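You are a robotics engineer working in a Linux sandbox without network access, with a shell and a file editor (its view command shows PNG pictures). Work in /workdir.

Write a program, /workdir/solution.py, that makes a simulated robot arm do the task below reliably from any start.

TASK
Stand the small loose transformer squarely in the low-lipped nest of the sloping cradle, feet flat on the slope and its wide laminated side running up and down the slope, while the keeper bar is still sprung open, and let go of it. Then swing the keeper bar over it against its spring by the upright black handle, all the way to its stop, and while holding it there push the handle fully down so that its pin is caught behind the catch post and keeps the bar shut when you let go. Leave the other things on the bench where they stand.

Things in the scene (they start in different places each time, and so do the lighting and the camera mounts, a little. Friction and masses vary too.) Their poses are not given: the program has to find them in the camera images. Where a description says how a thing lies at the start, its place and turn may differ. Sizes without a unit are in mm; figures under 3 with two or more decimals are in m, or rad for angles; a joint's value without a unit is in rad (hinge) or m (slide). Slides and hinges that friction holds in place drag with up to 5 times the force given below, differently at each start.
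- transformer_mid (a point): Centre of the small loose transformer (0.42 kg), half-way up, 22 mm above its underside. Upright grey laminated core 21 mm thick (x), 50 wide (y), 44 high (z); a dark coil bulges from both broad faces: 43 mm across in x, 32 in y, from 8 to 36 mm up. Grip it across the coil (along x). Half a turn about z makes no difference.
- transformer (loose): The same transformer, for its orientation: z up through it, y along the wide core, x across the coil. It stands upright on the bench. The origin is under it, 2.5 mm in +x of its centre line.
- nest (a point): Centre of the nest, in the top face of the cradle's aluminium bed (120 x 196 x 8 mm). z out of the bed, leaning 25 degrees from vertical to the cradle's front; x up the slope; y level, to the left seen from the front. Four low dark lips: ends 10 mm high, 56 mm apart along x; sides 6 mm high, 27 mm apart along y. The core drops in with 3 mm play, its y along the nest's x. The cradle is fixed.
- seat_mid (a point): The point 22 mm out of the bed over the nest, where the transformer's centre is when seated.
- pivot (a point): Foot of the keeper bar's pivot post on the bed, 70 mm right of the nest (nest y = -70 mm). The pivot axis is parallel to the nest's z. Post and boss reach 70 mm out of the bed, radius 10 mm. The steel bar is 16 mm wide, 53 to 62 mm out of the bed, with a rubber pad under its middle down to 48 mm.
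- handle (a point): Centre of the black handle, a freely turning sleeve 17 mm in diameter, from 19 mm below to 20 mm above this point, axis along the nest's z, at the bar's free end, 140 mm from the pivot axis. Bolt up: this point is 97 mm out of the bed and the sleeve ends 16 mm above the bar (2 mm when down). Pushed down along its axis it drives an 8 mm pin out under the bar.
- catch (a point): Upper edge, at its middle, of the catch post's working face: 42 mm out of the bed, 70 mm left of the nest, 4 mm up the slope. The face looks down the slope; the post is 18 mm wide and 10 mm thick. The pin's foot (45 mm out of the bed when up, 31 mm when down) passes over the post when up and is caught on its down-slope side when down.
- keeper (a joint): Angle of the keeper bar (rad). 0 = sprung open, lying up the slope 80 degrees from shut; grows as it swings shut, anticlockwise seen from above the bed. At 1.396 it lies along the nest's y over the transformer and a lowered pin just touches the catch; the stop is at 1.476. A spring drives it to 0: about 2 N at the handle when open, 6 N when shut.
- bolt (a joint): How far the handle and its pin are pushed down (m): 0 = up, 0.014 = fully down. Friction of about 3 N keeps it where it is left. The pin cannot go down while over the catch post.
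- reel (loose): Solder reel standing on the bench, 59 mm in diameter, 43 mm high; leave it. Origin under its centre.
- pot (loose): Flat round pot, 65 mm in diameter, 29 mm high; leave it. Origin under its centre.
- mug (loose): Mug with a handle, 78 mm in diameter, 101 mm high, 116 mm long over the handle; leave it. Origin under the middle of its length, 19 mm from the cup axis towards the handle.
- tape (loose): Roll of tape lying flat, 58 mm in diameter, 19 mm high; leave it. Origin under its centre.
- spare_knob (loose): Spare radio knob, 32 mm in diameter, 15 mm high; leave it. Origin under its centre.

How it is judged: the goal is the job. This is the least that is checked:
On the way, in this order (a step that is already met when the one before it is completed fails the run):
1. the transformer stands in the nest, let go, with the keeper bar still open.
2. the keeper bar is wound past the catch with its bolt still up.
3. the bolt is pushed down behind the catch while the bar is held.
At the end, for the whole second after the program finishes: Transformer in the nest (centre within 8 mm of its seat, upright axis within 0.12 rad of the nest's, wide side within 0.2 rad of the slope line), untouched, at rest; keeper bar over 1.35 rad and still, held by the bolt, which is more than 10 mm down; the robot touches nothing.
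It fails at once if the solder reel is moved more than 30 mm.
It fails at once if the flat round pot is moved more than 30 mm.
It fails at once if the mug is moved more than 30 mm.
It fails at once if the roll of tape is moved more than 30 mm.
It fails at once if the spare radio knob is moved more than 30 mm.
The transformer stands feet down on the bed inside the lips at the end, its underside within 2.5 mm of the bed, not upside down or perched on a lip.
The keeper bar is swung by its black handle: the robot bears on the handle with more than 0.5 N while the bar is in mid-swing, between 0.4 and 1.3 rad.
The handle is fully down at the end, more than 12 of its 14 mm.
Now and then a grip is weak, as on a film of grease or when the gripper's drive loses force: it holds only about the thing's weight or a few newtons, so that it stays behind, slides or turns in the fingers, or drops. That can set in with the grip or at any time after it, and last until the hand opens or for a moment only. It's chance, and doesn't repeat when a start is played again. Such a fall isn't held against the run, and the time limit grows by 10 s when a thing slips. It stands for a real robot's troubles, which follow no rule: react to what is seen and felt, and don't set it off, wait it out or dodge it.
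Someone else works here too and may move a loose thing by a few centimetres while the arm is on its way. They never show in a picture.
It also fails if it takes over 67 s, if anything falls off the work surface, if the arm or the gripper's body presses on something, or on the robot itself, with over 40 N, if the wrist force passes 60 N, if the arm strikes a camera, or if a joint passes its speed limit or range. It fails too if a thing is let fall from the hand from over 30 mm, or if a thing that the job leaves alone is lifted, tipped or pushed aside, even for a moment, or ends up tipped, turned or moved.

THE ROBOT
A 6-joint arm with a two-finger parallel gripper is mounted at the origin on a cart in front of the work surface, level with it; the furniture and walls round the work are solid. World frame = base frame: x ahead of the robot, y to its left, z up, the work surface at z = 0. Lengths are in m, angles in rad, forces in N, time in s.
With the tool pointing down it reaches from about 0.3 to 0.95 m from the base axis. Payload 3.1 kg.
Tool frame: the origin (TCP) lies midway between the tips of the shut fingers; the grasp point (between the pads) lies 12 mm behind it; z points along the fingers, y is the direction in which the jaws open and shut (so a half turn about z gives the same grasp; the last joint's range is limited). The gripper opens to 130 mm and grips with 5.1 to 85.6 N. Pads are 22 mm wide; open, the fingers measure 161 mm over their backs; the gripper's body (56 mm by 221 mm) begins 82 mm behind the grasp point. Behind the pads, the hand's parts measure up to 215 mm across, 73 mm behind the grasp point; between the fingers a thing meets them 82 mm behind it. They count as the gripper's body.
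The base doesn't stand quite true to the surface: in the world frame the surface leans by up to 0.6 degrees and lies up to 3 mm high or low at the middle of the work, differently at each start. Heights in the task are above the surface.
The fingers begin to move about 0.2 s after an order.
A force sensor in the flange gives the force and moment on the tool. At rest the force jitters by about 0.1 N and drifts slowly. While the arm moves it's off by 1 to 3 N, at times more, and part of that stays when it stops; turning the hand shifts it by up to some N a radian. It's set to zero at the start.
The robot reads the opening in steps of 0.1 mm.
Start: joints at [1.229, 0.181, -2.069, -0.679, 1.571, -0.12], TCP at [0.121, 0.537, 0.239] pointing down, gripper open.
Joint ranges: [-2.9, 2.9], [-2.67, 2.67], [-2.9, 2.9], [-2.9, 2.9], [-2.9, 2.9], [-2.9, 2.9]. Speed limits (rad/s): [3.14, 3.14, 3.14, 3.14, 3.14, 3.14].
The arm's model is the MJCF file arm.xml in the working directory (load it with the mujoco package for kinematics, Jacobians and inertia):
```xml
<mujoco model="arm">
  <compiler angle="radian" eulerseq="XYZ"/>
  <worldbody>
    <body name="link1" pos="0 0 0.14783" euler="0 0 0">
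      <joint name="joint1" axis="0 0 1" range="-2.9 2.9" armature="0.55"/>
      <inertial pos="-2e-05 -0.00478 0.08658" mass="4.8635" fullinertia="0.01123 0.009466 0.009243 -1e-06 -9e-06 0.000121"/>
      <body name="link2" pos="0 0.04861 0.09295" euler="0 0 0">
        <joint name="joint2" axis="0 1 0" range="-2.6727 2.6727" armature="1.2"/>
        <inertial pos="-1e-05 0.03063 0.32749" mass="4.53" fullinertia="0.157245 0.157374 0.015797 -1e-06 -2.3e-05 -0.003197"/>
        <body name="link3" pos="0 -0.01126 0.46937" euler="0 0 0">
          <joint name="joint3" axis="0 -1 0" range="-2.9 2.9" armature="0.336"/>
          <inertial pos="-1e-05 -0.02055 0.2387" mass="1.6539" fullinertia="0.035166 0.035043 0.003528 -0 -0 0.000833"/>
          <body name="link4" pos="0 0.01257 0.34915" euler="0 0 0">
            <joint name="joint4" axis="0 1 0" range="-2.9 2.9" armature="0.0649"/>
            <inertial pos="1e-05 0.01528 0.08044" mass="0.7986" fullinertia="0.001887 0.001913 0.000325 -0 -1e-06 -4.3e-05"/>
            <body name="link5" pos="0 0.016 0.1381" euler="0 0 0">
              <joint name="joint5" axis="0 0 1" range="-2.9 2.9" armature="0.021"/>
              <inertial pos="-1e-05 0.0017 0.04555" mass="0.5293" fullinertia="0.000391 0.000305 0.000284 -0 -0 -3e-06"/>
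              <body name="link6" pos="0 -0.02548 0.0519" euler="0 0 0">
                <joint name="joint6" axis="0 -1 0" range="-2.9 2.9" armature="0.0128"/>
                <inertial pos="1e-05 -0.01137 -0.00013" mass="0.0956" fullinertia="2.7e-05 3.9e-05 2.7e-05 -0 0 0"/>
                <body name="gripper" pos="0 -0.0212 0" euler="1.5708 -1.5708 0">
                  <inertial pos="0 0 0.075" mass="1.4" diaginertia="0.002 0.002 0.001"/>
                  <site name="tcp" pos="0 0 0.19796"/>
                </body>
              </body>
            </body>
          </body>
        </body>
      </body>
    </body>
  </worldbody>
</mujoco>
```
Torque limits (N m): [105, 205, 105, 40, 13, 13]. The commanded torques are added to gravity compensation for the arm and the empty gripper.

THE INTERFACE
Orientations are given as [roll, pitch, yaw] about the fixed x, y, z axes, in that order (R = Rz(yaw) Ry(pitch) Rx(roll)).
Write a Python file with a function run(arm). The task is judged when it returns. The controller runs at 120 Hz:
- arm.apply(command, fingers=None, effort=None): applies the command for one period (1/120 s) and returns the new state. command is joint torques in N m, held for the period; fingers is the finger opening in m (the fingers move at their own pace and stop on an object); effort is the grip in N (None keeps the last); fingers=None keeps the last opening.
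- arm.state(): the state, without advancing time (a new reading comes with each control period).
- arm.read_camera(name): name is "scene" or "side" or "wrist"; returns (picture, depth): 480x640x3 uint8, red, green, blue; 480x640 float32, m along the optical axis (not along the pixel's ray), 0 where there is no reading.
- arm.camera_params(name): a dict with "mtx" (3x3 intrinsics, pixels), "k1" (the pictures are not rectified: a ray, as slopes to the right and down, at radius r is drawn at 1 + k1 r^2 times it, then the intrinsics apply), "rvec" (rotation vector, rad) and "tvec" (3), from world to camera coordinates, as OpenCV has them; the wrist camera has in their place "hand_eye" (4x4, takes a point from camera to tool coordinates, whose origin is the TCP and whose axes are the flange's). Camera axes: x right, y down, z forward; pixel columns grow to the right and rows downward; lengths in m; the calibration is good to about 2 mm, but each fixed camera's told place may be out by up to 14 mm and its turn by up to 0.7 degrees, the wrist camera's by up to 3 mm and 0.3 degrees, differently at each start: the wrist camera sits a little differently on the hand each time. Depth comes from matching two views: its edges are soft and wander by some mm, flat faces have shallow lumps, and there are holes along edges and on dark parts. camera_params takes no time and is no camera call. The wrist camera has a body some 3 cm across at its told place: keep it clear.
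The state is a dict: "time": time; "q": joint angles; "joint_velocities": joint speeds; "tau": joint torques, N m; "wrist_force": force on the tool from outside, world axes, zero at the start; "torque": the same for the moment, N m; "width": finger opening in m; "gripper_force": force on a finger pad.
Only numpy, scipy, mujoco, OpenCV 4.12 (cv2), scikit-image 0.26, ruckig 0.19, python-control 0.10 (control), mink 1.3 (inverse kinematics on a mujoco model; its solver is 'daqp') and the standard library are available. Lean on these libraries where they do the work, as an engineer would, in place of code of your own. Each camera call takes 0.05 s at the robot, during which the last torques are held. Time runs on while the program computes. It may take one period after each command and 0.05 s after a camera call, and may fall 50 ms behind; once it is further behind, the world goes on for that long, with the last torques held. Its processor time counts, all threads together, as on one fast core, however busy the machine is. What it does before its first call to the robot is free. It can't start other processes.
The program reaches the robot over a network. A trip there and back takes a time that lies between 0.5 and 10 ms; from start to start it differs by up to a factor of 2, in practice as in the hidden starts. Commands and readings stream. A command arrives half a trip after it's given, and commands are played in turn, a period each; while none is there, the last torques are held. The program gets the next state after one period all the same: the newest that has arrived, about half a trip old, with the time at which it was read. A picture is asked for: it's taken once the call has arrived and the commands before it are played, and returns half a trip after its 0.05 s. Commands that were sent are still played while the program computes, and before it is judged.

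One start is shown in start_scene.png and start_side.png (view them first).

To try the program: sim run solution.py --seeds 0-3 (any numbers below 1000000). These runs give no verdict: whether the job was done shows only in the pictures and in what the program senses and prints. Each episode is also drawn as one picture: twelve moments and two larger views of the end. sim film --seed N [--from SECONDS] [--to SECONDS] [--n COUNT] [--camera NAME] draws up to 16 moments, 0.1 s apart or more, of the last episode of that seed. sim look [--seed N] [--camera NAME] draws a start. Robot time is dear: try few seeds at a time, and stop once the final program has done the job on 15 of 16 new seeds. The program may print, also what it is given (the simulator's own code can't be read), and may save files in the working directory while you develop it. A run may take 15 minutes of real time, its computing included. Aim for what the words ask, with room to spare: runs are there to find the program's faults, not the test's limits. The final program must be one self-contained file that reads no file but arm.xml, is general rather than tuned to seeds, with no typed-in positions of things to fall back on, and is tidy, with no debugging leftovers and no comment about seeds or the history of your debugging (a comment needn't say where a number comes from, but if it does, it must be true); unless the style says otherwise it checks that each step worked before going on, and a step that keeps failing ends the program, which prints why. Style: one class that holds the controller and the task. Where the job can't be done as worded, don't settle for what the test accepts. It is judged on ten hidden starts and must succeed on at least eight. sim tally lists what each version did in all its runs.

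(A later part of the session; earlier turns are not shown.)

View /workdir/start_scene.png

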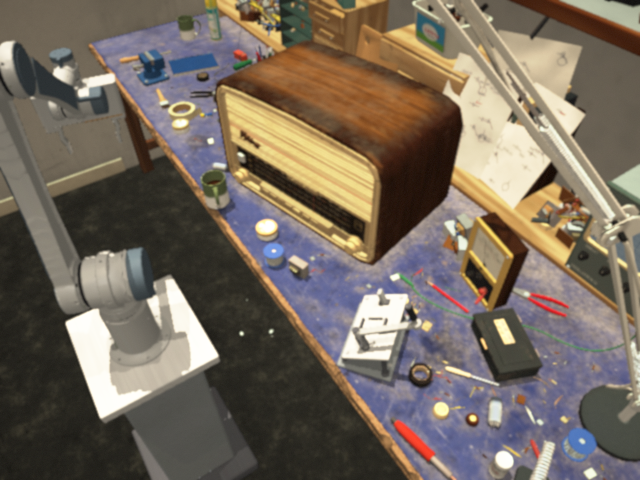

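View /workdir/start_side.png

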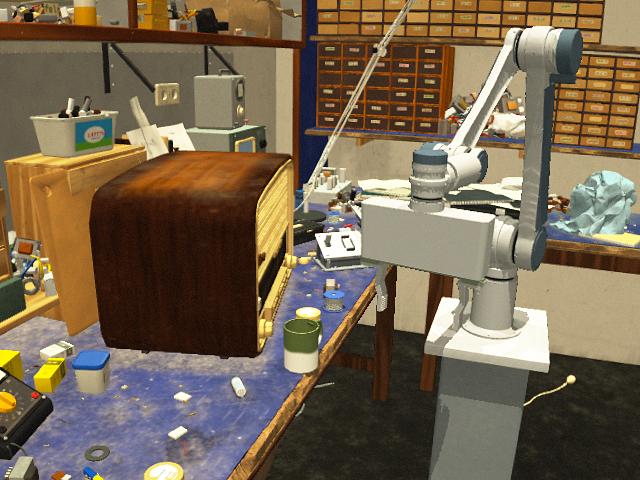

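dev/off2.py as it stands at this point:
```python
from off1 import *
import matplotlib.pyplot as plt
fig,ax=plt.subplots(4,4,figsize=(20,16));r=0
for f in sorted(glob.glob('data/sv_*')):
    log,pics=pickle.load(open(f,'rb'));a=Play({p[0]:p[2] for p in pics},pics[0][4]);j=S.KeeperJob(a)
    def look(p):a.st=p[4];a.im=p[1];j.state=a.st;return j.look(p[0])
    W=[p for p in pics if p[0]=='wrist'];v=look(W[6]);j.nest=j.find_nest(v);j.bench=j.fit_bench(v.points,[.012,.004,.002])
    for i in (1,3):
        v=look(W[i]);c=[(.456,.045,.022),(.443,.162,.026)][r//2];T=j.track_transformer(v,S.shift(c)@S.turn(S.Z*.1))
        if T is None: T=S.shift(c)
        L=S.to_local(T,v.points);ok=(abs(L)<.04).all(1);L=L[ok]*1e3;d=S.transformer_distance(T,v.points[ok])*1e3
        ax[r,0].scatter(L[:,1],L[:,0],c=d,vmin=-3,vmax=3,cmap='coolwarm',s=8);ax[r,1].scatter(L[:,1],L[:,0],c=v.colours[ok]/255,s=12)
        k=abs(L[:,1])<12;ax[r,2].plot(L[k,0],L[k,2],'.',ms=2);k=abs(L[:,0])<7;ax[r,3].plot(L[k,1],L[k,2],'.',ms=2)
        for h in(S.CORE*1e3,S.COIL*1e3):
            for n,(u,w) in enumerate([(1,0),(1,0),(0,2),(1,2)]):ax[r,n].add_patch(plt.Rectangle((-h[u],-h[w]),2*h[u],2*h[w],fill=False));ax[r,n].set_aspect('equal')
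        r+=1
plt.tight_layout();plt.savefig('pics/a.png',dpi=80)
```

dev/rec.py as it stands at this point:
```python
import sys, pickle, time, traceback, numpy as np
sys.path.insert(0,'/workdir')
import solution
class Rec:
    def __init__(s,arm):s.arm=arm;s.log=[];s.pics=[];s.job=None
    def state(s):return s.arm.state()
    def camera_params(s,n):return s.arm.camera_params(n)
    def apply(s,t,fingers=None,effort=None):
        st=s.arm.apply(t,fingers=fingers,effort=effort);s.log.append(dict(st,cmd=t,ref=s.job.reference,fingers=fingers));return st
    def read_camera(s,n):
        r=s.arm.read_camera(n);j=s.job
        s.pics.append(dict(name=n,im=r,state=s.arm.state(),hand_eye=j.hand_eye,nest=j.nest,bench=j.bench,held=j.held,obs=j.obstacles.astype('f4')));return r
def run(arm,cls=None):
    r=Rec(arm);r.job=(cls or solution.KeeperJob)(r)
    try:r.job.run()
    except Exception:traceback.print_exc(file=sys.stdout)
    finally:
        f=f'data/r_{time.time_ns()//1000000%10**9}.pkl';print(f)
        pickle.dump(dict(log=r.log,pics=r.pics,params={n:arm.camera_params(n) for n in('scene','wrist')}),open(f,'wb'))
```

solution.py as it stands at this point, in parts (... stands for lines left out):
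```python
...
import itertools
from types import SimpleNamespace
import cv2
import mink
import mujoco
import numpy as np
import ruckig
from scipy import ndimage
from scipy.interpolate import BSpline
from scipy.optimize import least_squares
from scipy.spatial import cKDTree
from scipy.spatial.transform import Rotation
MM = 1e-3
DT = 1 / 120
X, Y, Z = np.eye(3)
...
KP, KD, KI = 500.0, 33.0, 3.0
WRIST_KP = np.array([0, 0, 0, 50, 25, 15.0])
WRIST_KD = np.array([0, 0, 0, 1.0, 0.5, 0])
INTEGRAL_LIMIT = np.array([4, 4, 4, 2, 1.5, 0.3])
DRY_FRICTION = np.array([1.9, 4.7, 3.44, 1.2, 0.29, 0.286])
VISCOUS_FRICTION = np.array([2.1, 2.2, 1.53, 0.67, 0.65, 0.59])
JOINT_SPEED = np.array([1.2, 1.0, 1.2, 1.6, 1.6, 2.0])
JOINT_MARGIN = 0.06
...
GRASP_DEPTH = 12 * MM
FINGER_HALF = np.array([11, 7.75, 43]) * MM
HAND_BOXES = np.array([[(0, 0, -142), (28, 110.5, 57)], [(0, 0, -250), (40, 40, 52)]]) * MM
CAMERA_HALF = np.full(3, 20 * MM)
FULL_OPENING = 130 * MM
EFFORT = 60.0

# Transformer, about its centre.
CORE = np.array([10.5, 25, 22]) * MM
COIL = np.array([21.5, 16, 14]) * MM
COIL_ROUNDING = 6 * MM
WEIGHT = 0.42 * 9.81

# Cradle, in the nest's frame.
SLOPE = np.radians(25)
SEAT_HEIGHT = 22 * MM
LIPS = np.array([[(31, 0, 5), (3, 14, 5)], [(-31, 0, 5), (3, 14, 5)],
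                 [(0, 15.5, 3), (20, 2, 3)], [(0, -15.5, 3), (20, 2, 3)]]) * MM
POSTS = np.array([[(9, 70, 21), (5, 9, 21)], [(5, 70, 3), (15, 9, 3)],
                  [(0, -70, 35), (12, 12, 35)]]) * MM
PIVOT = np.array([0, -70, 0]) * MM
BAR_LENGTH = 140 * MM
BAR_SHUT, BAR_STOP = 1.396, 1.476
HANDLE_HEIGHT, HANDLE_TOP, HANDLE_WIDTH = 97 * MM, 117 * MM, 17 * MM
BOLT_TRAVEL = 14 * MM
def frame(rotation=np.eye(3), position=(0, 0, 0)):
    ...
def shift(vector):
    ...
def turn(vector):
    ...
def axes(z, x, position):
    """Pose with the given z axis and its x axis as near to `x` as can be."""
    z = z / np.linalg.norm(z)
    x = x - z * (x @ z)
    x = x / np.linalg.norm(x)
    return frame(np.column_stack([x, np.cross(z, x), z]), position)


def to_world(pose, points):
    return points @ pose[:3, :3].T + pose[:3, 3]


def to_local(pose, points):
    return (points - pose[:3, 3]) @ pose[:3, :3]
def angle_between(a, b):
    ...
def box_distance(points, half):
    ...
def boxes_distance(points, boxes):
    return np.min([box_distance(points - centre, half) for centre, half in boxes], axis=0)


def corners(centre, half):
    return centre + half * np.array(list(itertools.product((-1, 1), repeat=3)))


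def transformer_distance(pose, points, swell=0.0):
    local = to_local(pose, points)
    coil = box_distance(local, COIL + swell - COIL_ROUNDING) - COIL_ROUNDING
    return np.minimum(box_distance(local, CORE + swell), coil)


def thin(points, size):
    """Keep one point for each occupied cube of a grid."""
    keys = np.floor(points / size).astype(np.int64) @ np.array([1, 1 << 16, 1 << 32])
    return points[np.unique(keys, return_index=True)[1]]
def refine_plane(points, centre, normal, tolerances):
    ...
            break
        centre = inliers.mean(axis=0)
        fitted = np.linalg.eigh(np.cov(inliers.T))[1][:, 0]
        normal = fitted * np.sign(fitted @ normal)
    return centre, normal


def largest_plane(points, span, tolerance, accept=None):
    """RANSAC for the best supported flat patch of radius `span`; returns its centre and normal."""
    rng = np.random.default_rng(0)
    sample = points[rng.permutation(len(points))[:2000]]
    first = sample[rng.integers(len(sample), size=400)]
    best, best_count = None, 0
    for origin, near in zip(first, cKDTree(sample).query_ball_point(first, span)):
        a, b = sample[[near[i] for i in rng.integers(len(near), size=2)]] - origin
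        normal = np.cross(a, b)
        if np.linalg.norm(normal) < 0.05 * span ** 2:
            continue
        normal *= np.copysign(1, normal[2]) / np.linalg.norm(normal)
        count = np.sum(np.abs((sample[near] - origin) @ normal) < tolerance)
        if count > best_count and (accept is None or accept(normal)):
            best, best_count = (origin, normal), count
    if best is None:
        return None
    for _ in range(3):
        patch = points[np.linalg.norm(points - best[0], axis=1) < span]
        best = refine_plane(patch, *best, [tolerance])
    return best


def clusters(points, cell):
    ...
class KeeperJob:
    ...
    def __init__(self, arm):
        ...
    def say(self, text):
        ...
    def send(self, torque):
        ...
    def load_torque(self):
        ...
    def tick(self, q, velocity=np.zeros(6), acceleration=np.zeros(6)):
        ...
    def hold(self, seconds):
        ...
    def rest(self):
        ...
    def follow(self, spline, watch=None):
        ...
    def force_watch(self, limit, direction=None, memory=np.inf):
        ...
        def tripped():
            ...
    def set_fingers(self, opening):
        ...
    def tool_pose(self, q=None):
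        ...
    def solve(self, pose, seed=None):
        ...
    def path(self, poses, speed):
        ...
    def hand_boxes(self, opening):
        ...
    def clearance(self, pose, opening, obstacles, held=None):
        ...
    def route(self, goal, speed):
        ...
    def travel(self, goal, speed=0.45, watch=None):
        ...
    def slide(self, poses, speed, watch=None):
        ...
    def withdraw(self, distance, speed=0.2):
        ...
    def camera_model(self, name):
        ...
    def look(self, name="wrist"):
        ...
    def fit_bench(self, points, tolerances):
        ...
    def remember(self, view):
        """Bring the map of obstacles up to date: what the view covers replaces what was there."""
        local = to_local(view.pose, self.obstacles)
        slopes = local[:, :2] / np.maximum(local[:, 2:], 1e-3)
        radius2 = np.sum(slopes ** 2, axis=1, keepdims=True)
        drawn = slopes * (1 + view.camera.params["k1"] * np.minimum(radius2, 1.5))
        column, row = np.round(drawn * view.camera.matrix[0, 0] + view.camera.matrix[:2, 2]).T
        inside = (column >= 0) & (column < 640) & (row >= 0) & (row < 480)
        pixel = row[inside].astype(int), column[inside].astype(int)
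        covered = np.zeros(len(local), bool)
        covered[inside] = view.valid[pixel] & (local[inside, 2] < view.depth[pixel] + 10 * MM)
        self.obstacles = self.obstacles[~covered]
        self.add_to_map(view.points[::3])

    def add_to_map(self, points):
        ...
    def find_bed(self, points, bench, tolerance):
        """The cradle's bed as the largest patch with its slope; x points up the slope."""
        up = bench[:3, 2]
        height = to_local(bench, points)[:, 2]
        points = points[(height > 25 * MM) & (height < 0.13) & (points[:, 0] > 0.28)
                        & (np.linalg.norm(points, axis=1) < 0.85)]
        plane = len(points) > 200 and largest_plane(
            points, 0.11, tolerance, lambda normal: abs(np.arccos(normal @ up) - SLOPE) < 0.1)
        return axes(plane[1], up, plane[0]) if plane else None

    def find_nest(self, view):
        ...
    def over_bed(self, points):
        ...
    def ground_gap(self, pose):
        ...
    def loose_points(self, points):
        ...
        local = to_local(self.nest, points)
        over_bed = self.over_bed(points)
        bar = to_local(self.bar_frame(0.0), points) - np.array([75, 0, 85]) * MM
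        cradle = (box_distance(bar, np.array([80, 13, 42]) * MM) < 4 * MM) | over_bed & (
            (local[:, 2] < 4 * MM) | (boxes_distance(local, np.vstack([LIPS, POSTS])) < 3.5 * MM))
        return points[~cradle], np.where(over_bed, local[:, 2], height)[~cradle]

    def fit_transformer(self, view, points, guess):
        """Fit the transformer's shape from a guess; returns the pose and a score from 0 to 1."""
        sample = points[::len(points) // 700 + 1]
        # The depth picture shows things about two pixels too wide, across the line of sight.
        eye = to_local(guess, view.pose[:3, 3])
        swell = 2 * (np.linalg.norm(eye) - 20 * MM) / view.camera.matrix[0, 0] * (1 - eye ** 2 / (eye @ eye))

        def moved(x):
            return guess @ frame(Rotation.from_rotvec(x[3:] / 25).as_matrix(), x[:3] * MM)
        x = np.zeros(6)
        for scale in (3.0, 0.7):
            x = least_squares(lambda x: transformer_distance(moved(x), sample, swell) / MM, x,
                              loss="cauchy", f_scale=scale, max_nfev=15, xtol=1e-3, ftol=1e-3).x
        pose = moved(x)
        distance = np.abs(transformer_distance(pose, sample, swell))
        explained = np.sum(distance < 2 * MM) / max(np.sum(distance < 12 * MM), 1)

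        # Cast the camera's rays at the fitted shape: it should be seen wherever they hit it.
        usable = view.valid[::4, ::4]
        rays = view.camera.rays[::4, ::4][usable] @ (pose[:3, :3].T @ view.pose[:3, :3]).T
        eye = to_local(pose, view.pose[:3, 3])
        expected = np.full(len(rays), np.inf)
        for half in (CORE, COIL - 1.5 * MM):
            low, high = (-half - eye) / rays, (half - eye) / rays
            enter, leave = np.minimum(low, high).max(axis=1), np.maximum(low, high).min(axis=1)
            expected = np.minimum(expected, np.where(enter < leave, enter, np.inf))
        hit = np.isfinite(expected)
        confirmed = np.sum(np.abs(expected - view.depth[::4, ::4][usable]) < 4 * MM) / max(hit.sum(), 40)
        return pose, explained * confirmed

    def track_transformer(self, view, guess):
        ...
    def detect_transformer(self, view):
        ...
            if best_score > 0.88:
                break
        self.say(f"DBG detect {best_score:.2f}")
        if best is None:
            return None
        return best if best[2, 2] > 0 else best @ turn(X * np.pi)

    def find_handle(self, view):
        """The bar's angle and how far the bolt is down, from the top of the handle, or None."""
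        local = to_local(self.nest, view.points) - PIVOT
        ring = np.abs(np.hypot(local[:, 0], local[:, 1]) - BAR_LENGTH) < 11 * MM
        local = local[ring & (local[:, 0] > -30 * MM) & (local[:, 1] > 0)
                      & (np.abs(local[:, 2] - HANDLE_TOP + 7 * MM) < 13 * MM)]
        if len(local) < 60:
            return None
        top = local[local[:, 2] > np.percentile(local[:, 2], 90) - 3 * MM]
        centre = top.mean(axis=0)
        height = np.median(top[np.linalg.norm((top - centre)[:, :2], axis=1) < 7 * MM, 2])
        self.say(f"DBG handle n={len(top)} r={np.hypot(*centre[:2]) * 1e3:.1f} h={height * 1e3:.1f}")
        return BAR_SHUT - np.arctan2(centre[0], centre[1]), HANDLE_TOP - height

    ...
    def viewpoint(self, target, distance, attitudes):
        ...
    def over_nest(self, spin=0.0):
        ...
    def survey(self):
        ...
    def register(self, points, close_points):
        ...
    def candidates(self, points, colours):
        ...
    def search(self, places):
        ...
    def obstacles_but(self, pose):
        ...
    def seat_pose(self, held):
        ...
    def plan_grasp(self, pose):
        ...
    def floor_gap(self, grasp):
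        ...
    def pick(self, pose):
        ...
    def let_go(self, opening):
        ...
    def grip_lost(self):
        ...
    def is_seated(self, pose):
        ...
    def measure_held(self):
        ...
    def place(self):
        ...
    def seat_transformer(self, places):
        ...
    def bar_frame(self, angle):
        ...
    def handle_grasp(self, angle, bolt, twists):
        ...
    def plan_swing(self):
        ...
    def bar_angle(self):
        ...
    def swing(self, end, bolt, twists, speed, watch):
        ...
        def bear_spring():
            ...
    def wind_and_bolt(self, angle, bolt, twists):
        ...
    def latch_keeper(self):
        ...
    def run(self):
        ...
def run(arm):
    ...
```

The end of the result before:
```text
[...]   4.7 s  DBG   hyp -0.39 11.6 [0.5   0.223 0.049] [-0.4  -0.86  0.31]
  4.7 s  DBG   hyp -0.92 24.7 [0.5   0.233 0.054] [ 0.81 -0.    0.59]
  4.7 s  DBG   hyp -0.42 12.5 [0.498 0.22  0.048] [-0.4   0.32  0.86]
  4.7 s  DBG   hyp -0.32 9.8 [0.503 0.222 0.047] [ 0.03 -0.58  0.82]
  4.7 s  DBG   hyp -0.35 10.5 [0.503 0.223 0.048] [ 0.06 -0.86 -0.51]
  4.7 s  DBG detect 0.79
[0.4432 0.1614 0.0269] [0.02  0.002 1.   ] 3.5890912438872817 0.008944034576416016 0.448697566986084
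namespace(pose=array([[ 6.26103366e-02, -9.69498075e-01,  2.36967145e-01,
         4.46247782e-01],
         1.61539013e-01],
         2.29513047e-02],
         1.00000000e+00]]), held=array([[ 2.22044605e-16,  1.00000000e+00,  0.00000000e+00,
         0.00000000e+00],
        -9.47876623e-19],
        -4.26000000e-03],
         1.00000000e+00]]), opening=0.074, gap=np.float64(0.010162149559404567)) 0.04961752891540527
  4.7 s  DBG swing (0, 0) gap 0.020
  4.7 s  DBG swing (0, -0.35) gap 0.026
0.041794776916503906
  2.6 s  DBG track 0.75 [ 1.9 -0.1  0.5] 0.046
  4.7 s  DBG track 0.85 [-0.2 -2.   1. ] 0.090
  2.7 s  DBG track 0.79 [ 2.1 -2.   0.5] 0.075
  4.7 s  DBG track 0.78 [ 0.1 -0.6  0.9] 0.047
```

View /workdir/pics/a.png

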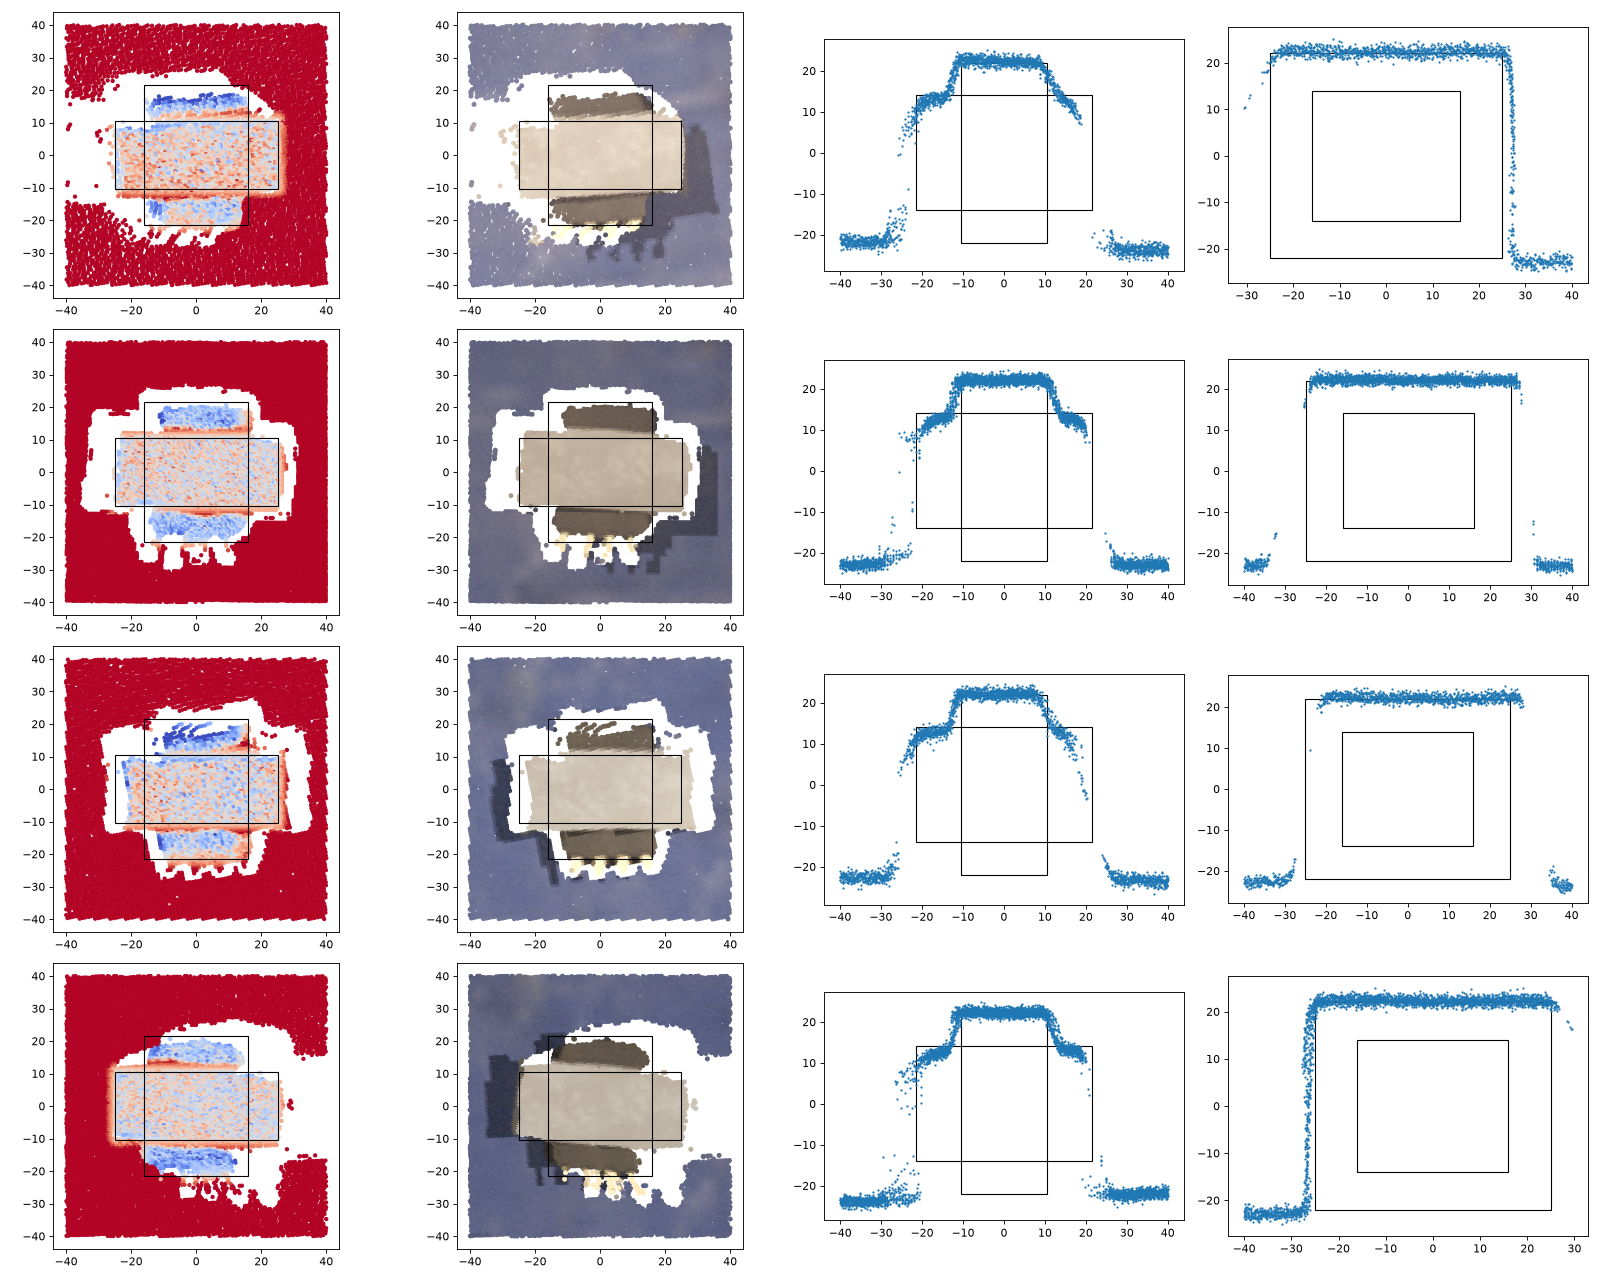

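```bash
cd /workdir; python - <<'E'
s=open('solution.py').read()
i=s.index('    def fit_transformer(');j=s.index('    def find_handle(')
s=s[:i]+'''    def rough_fit(self, points, guess):
        """Pull the transformer's shape onto a set of points."""
        sample = points[::len(points) // 300 + 1]
        fit = least_squares(lambda x: transformer_distance(nudge(guess, x), sample) / MM, np.zeros(6),
                            loss="cauchy", f_scale=2.0, max_nfev=10, xtol=1e-2, ftol=1e-2)
        return nudge(guess, fit.x)

    def fine_fit(self, view, guess, steps):
        """Match a drawn depth picture of the transformer to the real one; returns pose and score."""
        centre = to_local(view.pose, guess[:3, 3])
        pixel = centre[2] / view.camera.matrix[0, 0]
        reach, stride = int(42 * MM / pixel), max(1, round(0.75 * MM / pixel))
        column, row = np.clip(project(view.camera, centre[None])[0], 0, (639, 479))
        window = np.s_[max(row - reach, 0):row + reach:stride, max(column - reach, 0):column + reach:stride]
        rays, depth = view.camera.rays[window], view.depth[window]
        far = centre[2] + 8 * MM
        usable = (depth > centre[2] - 40 * MM) & ~view.hand[window]
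        seen = np.minimum(np.where(depth > 0, depth, cv2.medianBlur(depth, 5)), far)
        spread = 1 * MM + 1.5 / stride * np.hypot(*np.gradient(cv2.GaussianBlur(seen, (0, 0), 1.5)))
        # The camera shows things a little too wide across the line of sight, and with soft edges.
        sight = to_local(guess, view.pose[:3, 3])
        swell = 1.7 * pixel * (1 - sight ** 2 / (sight @ sight))

        def draw(x):
            eye = np.float32(np.linalg.inv(nudge(guess, x)) @ view.pose)
            inverse = 1 / (np.tensordot(eye[:3, :3], rays, (1, 2)) + 1e-9)
            drawn = np.full(depth.shape, far + 15 * MM, np.float32)
            for half in (CORE + swell, COIL + swell - 1.5 * MM):
                middle = -eye[:3, 3, None, None] * inverse
                extent = np.float32(half)[:, None, None] * np.abs(inverse)
                enter, leave = (middle - extent).max(axis=0), (middle + extent).min(axis=0)
                drawn = np.where(enter < leave, np.minimum(drawn, enter), drawn)
            return np.minimum(cv2.GaussianBlur(drawn, (0, 0), max(1.7 / stride, 0.7)), far)

        def misfit(x):
            return ((draw(x) - seen) / spread)[usable]

        def slopes(x):
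            return np.column_stack([(misfit(x + step) - misfit(x - step)) / 1.4 for step in 0.7 * np.eye(6)])
        x = np.zeros(6)
        for _ in range(steps):
            residual = misfit(x)
            jacobian = slopes(x)
            weighted = jacobian.T / (1 + (residual / 3) ** 2 + np.sum(jacobian ** 2, axis=1) / 20)
            x -= np.clip(np.linalg.solve(weighted @ jacobian + np.eye(6), weighted @ residual), -2, 2)
        drawn = draw(x)
        shape = cv2.dilate(np.uint8(drawn < far), np.ones((9, 9), np.uint8)) > 0
        counted = (shape & (np.minimum(drawn, seen) < far))[usable]
        return nudge(guess, x), np.sum(np.abs(misfit(x))[counted] < 2.2) / max(counted.sum(), 600)

    def track_transformer(self, view, guess):
        """The transformer's pose if it is seen close to `guess`, otherwise None."""
        points = self.loose_points(view.points[np.linalg.norm(view.points - guess[:3, 3], axis=1) < 48 * MM])[0]
        if len(points) < 150:
            return None
        pose, score = self.fine_fit(view, self.rough_fit(points, guess), 5)
        self.say(f"DBG track {score:.2f} {(np.linalg.inv(guess) @ pose)[:3, 3].round(4) * 1e3} {angle_between(guess, pose):.3f}")
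        return pose if score > GOOD_FIT else None

    def detect_transformer(self, view):
        """The transformer's pose, however it lies and wherever it is in the view, or None."""
        points, height = self.loose_points(view.points[::2])
        guesses = []
        for top in clusters(points[height > 32 * MM], 4 * MM):
            plane = len(top) > 80 and np.ptp(top, axis=0).max() < 75 * MM and largest_plane(top, 40 * MM, MM, 60)
            if not plane:
                continue
            near = points[np.linalg.norm((points - top.mean(axis=0))[:, :2], axis=1) < 42 * MM]
            face = axes(plane[1], X + 0.01 * Y, plane[0])
            flat = to_local(face, top)
            middle, _, angle = cv2.minAreaRect(np.float32(flat[np.abs(flat[:, 2]) < 1.5 * MM, :2] / MM))
            face = face @ shift(np.r_[middle, 0] * MM) @ turn(Z * np.radians(angle))
            sides = ((np.zeros(3), CORE[2]), (X * np.pi / 2, CORE[1]), (Y * np.pi / 2, COIL[0]))
            for (side, depth), spin in itertools.product(sides, (0, np.pi / 2)):
                guess = face @ shift(-Z * depth) @ turn(Z * spin) @ turn(side)
                guesses.append(self.rough_fit(near, guess))

        def graded(guess, steps):
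            pose, score = self.fine_fit(view, guess, steps)
            if not self.over_bed(pose[:3, 3]):
                score -= 0.03 * max(abs(self.ground_gap(pose)) / MM - 2.5, 0)
            if steps: self.say(f"DBG   hyp {score:.2f} {self.ground_gap(pose)*1e3:.1f} {pose[:3,3].round(4)} {pose[2,:3].round(2)}")
            return score, pose
        guesses.sort(key=lambda guess: -graded(guess, 0)[0])
        score, pose = max((graded(guess, 4) for guess in guesses[:3]), key=lambda fit: fit[0], default=(0, None))
        if score < GOOD_FIT:
            return None
        return pose if pose[2, 2] > 0 else pose @ turn(X * np.pi)

'''+s[j:]
s=s.replace('''def to_world(''','''def nudge(pose, x):
    """Move a pose by six small numbers, each worth about a millimetre at the transformer's edge."""
    return pose @ frame(cv2.Rodrigues(x[3:] / 25)[0], x[:3] * MM)


def to_world(''')
s=s.replace('''def thin(''','''def project(camera, points):
    """Pixel columns and rows of points given in the camera's frame."""
    slopes = points[:, :2] / np.maximum(points[:, 2:], 1e-3)
    bend = 1 + camera.params["k1"] * np.minimum(np.sum(slopes ** 2, axis=1, keepdims=True), 1.5)
    return np.round(slopes * bend * camera.matrix[0, 0] + camera.matrix[:2, 2]).astype(int)


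def thin(''')
i=s.index("        slopes = local[:, :2] / np.max");j=s.index("        inside = (column >= 0)")
s=s[:i]+"        column, row = project(view.camera, local).T\n"+s[j:]
s=s.replace("row[inside].astype(int), column[inside].astype(int)","row[inside], column[inside]")
s=s.replace("def largest_plane(points, span, tolerance, accept=None):","def largest_plane(points, span, tolerance, tries, accept=None):").replace("size=400)","size=tries)").replace("points, 0.11, tolerance, lambda","points, 0.11, tolerance, 400, lambda")
s=s.replace('''def transformer_distance(pose, points, swell=0.0):
    local = to_local(pose, points)
    coil = box_distance(local, COIL + swell - COIL_ROUNDING) - COIL_ROUNDING
    return np.minimum(box_distance(local, CORE + swell), coil)
''','''def transformer_distance(pose, points):
    local = to_local(pose, points)
    return np.minimum(box_distance(local, CORE), box_distance(local, COIL))
''').replace("COIL_ROUNDING = 6 * MM\n","").replace("WEIGHT = 0.42 * 9.81\n","WEIGHT = 0.42 * 9.81\nGOOD_FIT = 0.7                  # share of its pixels that must agree with the fitted shape\n")
open('solution.py','w').write(s)
E
cd dev; OMP_NUM_THREADS=1 python off1.py | grep -v '^  *\[' | grep -A40 -E 'hyp' | grep -vE '^ +[0-9]\.[0-9]+e|^ +-'; python off2.py
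```

View /workdir/pics/a.png

```text
  2.5 s  DBG   hyp 0.98 1.7 [0.4563 0.0447 0.0227] [-0.03  0.01  1.  ]
  2.5 s  DBG   hyp 0.86 -4.4 [0.4561 0.0458 0.02  ] [-0.04  1.   -0.03]
  2.5 s  DBG   hyp 0.67 0.1 [ 0.4187 -0.1144  0.0223] [-0.09  0.02  1.  ]
[0.4563 0.0447 0.0227] [ 0.026 -0.008  1.   ] 4.943009676878741 0.008801460266113281 0.13997125625610352
  2.6 s  DBG   hyp 0.99 1.8 [0.4563 0.0451 0.0227] [0.   0.01 1.  ]
  2.6 s  DBG   hyp 0.87 -4.3 [0.4559 0.0461 0.0201] [-0.03  1.   -0.03]
  2.6 s  DBG   hyp 0.67 0.2 [ 0.4184 -0.114   0.0223] [-0.1   0.02  1.  ]
[0.4563 0.0451 0.0227] [-0.001 -0.008  1.   ] 4.721956565474074 0.008355379104614258 0.1433124542236328
  4.6 s  DBG   hyp 0.98 2.5 [0.4559 0.0442 0.0233] [-0.03 -0.    1.  ]
  4.6 s  DBG   hyp 0.82 -4.3 [0.4558 0.0449 0.0206] [-0.02  1.   -0.05]
  4.6 s  DBG   hyp 0.60 1.1 [ 0.4187 -0.1129  0.0225] [-0.05  0.01  1.  ]
[0.4559 0.0442 0.0233] [0.027 0.003 1.   ] 3.51822794808315 0.009506702423095703 0.20455312728881836
  4.7 s  DBG   hyp 0.98 2.5 [0.4557 0.0444 0.0233] [-0.02 -0.    1.  ]
  4.7 s  DBG   hyp 0.81 -4.4 [0.4555 0.0451 0.0206] [-0.03  1.   -0.05]
  4.7 s  DBG   hyp 0.62 0.7 [ 0.4192 -0.1133  0.0225] [-0.09  0.    1.  ]
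[0.4557 0.0444 0.0233] [0.023 0.002 1.   ] 4.563445824623297 0.00943899154663086 0.21363306045532227
namespace(pose=array([[ 7.95642091e-02, -9.87498502e-01,  1.36074408e-01,
  4.7 s  DBG swing (0, 0) gap 0.012
  4.7 s  DBG swing (-0.7, 0) gap 0.020
  4.7 s  DBG swing (0, -0.35) gap 0.020
  4.7 s  DBG swing (3.491592653589793, 3.141592653589793) gap 0.039
0.04042983055114746
rough [ 0.45760174 -0.34340109  0.07699388] [-0.15499649  0.41597089  0.8960716 ] 0.0821077823638916
[ 0.4818 -0.3218  0.0702] -71.36 0.012952327728271484 0.11257171630859375
[ 0.4819 -0.3217  0.0702] -71.42 0.01139974594116211 0.10000491142272949
[ 0.4832 -0.3259  0.0716] -72.24 0.010957717895507812 0.1067650318145752
[ 0.4832 -0.3256  0.0714] -71.97 0.012801408767700195 0.10397529602050781
[ 0.4823 -0.3209  0.0706] -71.41 0.012684345245361328 0.10161232948303223
  6.9 s  DBG scene shift [0.0039 0.001  0.    ]
  6.9 s  DBG cand [0.428 0.036 0.042] n=170 top=0.043 [115.  144.  213.5] 1.40
  6.9 s  DBG cand [0.439 0.152 0.045] n=91 top=0.045 [211. 189. 166.] 1.15
0.08561468124389648 25830
  2.5 s  DBG   hyp 0.99 0.3 [0.4429 0.1631 0.0266] [-0.    0.01  1.  ]
  2.5 s  DBG   hyp 0.79 -5.9 [0.4426 0.163  0.0239] [-0.04  1.   -0.02]
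  2.5 s  DBG   hyp 0.62 1.8 [0.4432 0.1635 0.0283] [-0.99  0.01  0.15]
[0.4429 0.1631 0.0266] [ 0.004 -0.009  1.   ] 7.311896659115919 0.007999658584594727 0.10723114013671875
  2.7 s  DBG   hyp 0.99 0.1 [0.4429 0.1635 0.0266] [-0.01  0.01  1.  ]
  2.7 s  DBG   hyp 0.80 -5.8 [0.4425 0.1634 0.024 ] [-0.04  1.   -0.01]
  2.7 s  DBG   hyp 0.63 1.5 [0.4433 0.1626 0.0283] [-0.99  0.06  0.11]
[0.4429 0.1635 0.0266] [ 0.009 -0.014  1.   ] 9.016056138631324 0.008705377578735352 0.12088370323181152
  4.6 s  DBG   hyp 0.97 0.9 [0.4428 0.1624 0.0274] [-0.01  0.01  1.  ]
  4.6 s  DBG   hyp 0.82 -4.9 [0.4429 0.1611 0.0247] [-0.03  1.   -0.  ]
  4.6 s  DBG   hyp 0.56 3.8 [0.443  0.1622 0.029 ] [-1.    0.02  0.02]
[0.4428 0.1624 0.0274] [ 0.014 -0.008  1.   ] 8.066479188685566 0.009952783584594727 0.1935129165649414
  4.7 s  DBG   hyp 0.97 0.7 [0.4429 0.1616 0.0272] [-0.02  0.    1.  ]
  4.7 s  DBG   hyp 0.81 -5.1 [0.443  0.1603 0.0246] [-0.03  1.   -0.  ]
  4.7 s  DBG   hyp 0.57 1.9 [0.4431 0.1616 0.0292] [-0.99  0.08  0.12]
[0.4429 0.1616 0.0272] [ 0.019 -0.001  1.   ] 8.257585325877626 0.009463310241699219 0.1979520320892334
namespace(pose=array([[ 0.14355504, -0.96100896,  0.23633395,  0.44583163],
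  4.7 s  DBG swing (0, 0) gap 0.020
  4.7 s  DBG swing (0, -0.35) gap 0.026
0.04299044609069824
  2.6 s  DBG track 0.99 [0.4 0.  0.7] 0.020
  4.7 s  DBG track 0.98 [-0.3 -0.6  1.3] 0.032
  2.7 s  DBG track 0.99 [0.  1.2 0.6] 0.060
  4.7 s  DBG track 0.97 [-0.2 -0.3  1.2] 0.048
```

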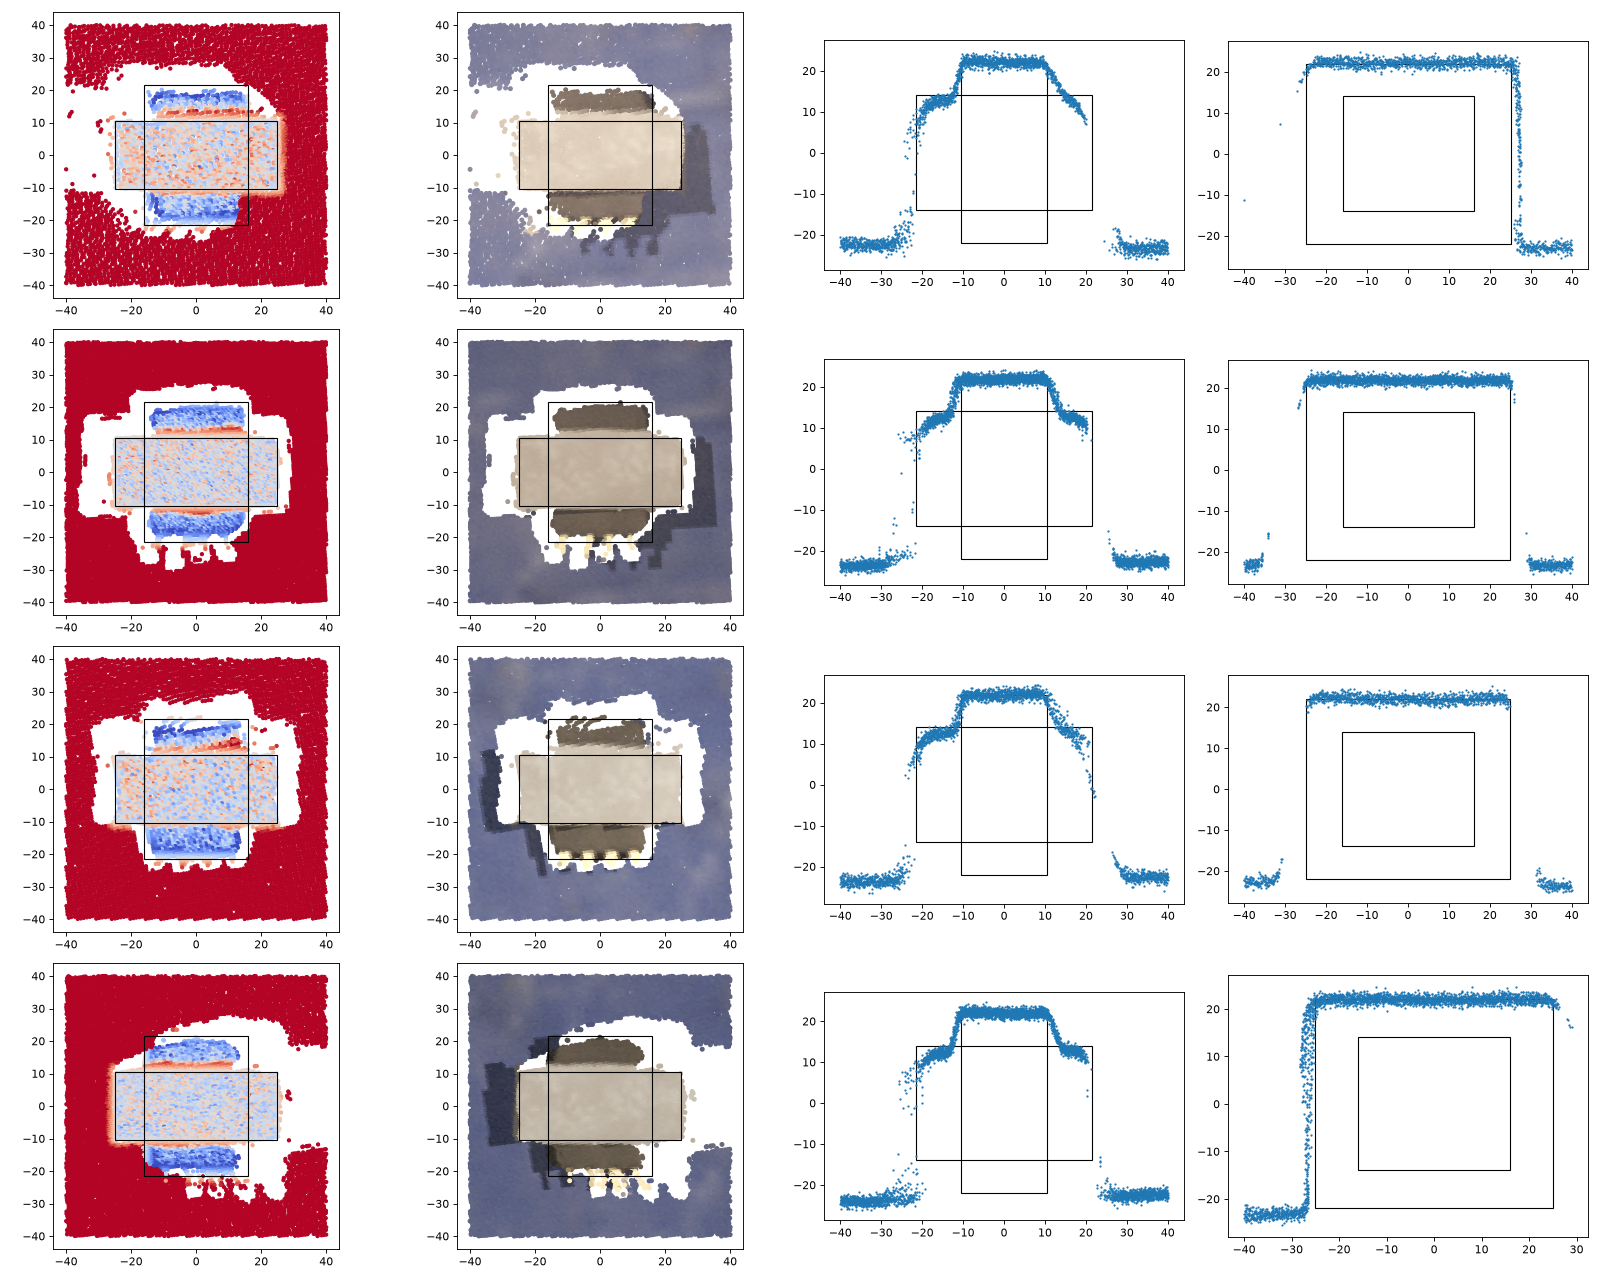

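```bash
cd /workdir; sed -i 's/GOOD_FIT = 0.7 /GOOD_FIT = 0.8 /' solution.py; sim run dev/rec.py --seeds 1
```

```text
seed 1: ran (44.0 s, 1.24 s of it while the program computed)
  peaks (forces smoothed over 0.04 s; joint_speed as a share of its limit): {'wrist_N': 22.44, 'joint_speed': 0.64}
  printed:
      4.3 s  nest at [ 0.5243 -0.2829  0.0698]; camera offset [2.7 3.2 0. ] mm
      4.3 s  DBG scene shift [-0.0077 -0.0036  0.    ]
      4.3 s  DBG cand [ 0.416 -0.116  0.041] n=240 top=0.045 [110. 140. 200.] 1.32
      4.3 s  DBG cand [0.428 0.165 0.033] n=62 top=0.037 [255.  253.  223.5] 1.40
      4.3 s  DBG cand [0.454 0.044 0.038] n=105 top=0.044 [226. 200. 163.] 1.21
      4.3 s  DBG cand [ 0.568 -0.195  0.049] n=36 top=0.058 [237.  229.5 197. ] 1.81
      5.8 s  DBG   hyp 0.98 1.6 [0.4581 0.0404 0.0228] [-0.02 -0.    1.  ]
      5.8 s  DBG   hyp 0.81 -5.6 [0.4579 0.0392 0.02  ] [-0.03  1.    0.07]
      5.8 s  DBG   hyp 0.57 4.1 [0.4592 0.0405 0.0243] [-1.   -0.02 -0.03]
      5.8 s  transformer at [0.4581 0.0404 0.0228], tilt 0.02
      7.2 s  DBG track 0.95 [-0.5 -0.2  0.3] 0.015
      7.2 s  DBG grasp gap 11.5 open 0.074 axis [ 0.13  0.02 -0.99]
      8.5 s  DBG track 0.95 [ 0.2 -0.7  0.1] 0.003
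      9.0 s  DBG width 43.4 force 58.4
      9.8 s  DBG track 0.98 [-0.2 -0.3  0.5] 0.010
      9.8 s  DBG width 41.8 force 60.0
     12.1 s  DBG track 0.97 [-0.1 -0.1 -0. ] 0.013
     14.1 s  DBG track 0.98 [0.3 0.4 0.2] 0.026
     14.1 s  DBG seat [ 0.5  0.4 23.3] tilt 0.007 yaw 0.023
     15.6 s  DBG track 0.98 [-1.   1.3 -0.3] 0.028
     15.6 s  DBG seat [-0.8 -0.7 23. ] tilt 0.026 yaw 0.013
     15.6 s  the transformer stands in the nest
     15.6 s  DBG swing (0, 0) gap 0.014
     15.6 s  DBG swing (-0.35, 0) gap 0.018
     15.6 s  DBG swing (-0.7, 0) gap 0.024
     15.6 s  DBG swing (3.491592653589793, 3.141592653589793) gap 0.041
     17.9 s  DBG handle n=755 r=137.7 h=120.0
     17.9 s  keeper at -0.001 rad, bolt -3.0 mm down
     19.5 s  DBG width 15.6 force 60.0
     22.5 s  DBG handle n=519 r=138.0 h=119.3
     22.5 s  DBG stop True at 1.486 (np.float64(1.487249519026583), np.float64(-0.002298892297516286))
     23.6 s  DBG handle n=505 r=138.0 h=106.0
     23.6 s  DBG pushed (np.float64(1.47015745591986), np.float64(0.011004660652876627)) 1.468
     25.9 s  DBG handle n=675 r=138.2 h=105.8
     25.9 s  keeper at 1.400 rad, bolt 11.2 mm down
     27.6 s  DBG width 15.6 force 60.0
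     28.6 s  DBG handle n=508 r=138.1 h=106.3
     28.6 s  DBG stop True at 1.484 (np.float64(1.4847422314336247), np.float64(0.010727569936532164))
     29.2 s  DBG handle n=506 r=137.9 h=106.0
     29.2 s  DBG pushed (np.float64(1.4623318747266925), np.float64(0.010992489768396216)) 1.460
     31.5 s  DBG handle n=664 r=138.1 h=105.7
     31.5 s  keeper at 1.397 rad, bolt 11.3 mm down
     33.1 s  DBG width 15.6 force 60.0
     34.1 s  DBG handle n=508 r=138.0 h=106.1
     34.1 s  DBG stop True at 1.482 (np.float64(1.4835581039883392), np.float64(0.010864477636551975))
     34.8 s  DBG handle n=513 r=138.1 h=106.0
     34.8 s  DBG pushed (np.float64(1.460074363586846), np.float64(0.010991470029770758)) 1.458
     37.0 s  DBG handle n=658 r=137.9 h=105.7
     37.0 s  keeper at 1.397 rad, bolt 11.3 mm down
     38.7 s  DBG width 15.6 force 60.0
     39.6 s  DBG handle n=494 r=138.2 h=106.2
     39.6 s  DBG stop True at 1.482 (np.float64(1.4830388836184867), np.float64(0.010829193952719376))
     40.3 s  DBG handle n=494 r=137.9 h=106.0
     40.3 s  DBG pushed (np.float64(1.458671715470705), np.float64(0.010964994764193353)) 1.456
     42.5 s  giving up: the keeper bar could not be latched
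    data/r_224092971.pkl
seed 1 drawn, picture: /workdir/pics/film_6_1.png
1 run
```

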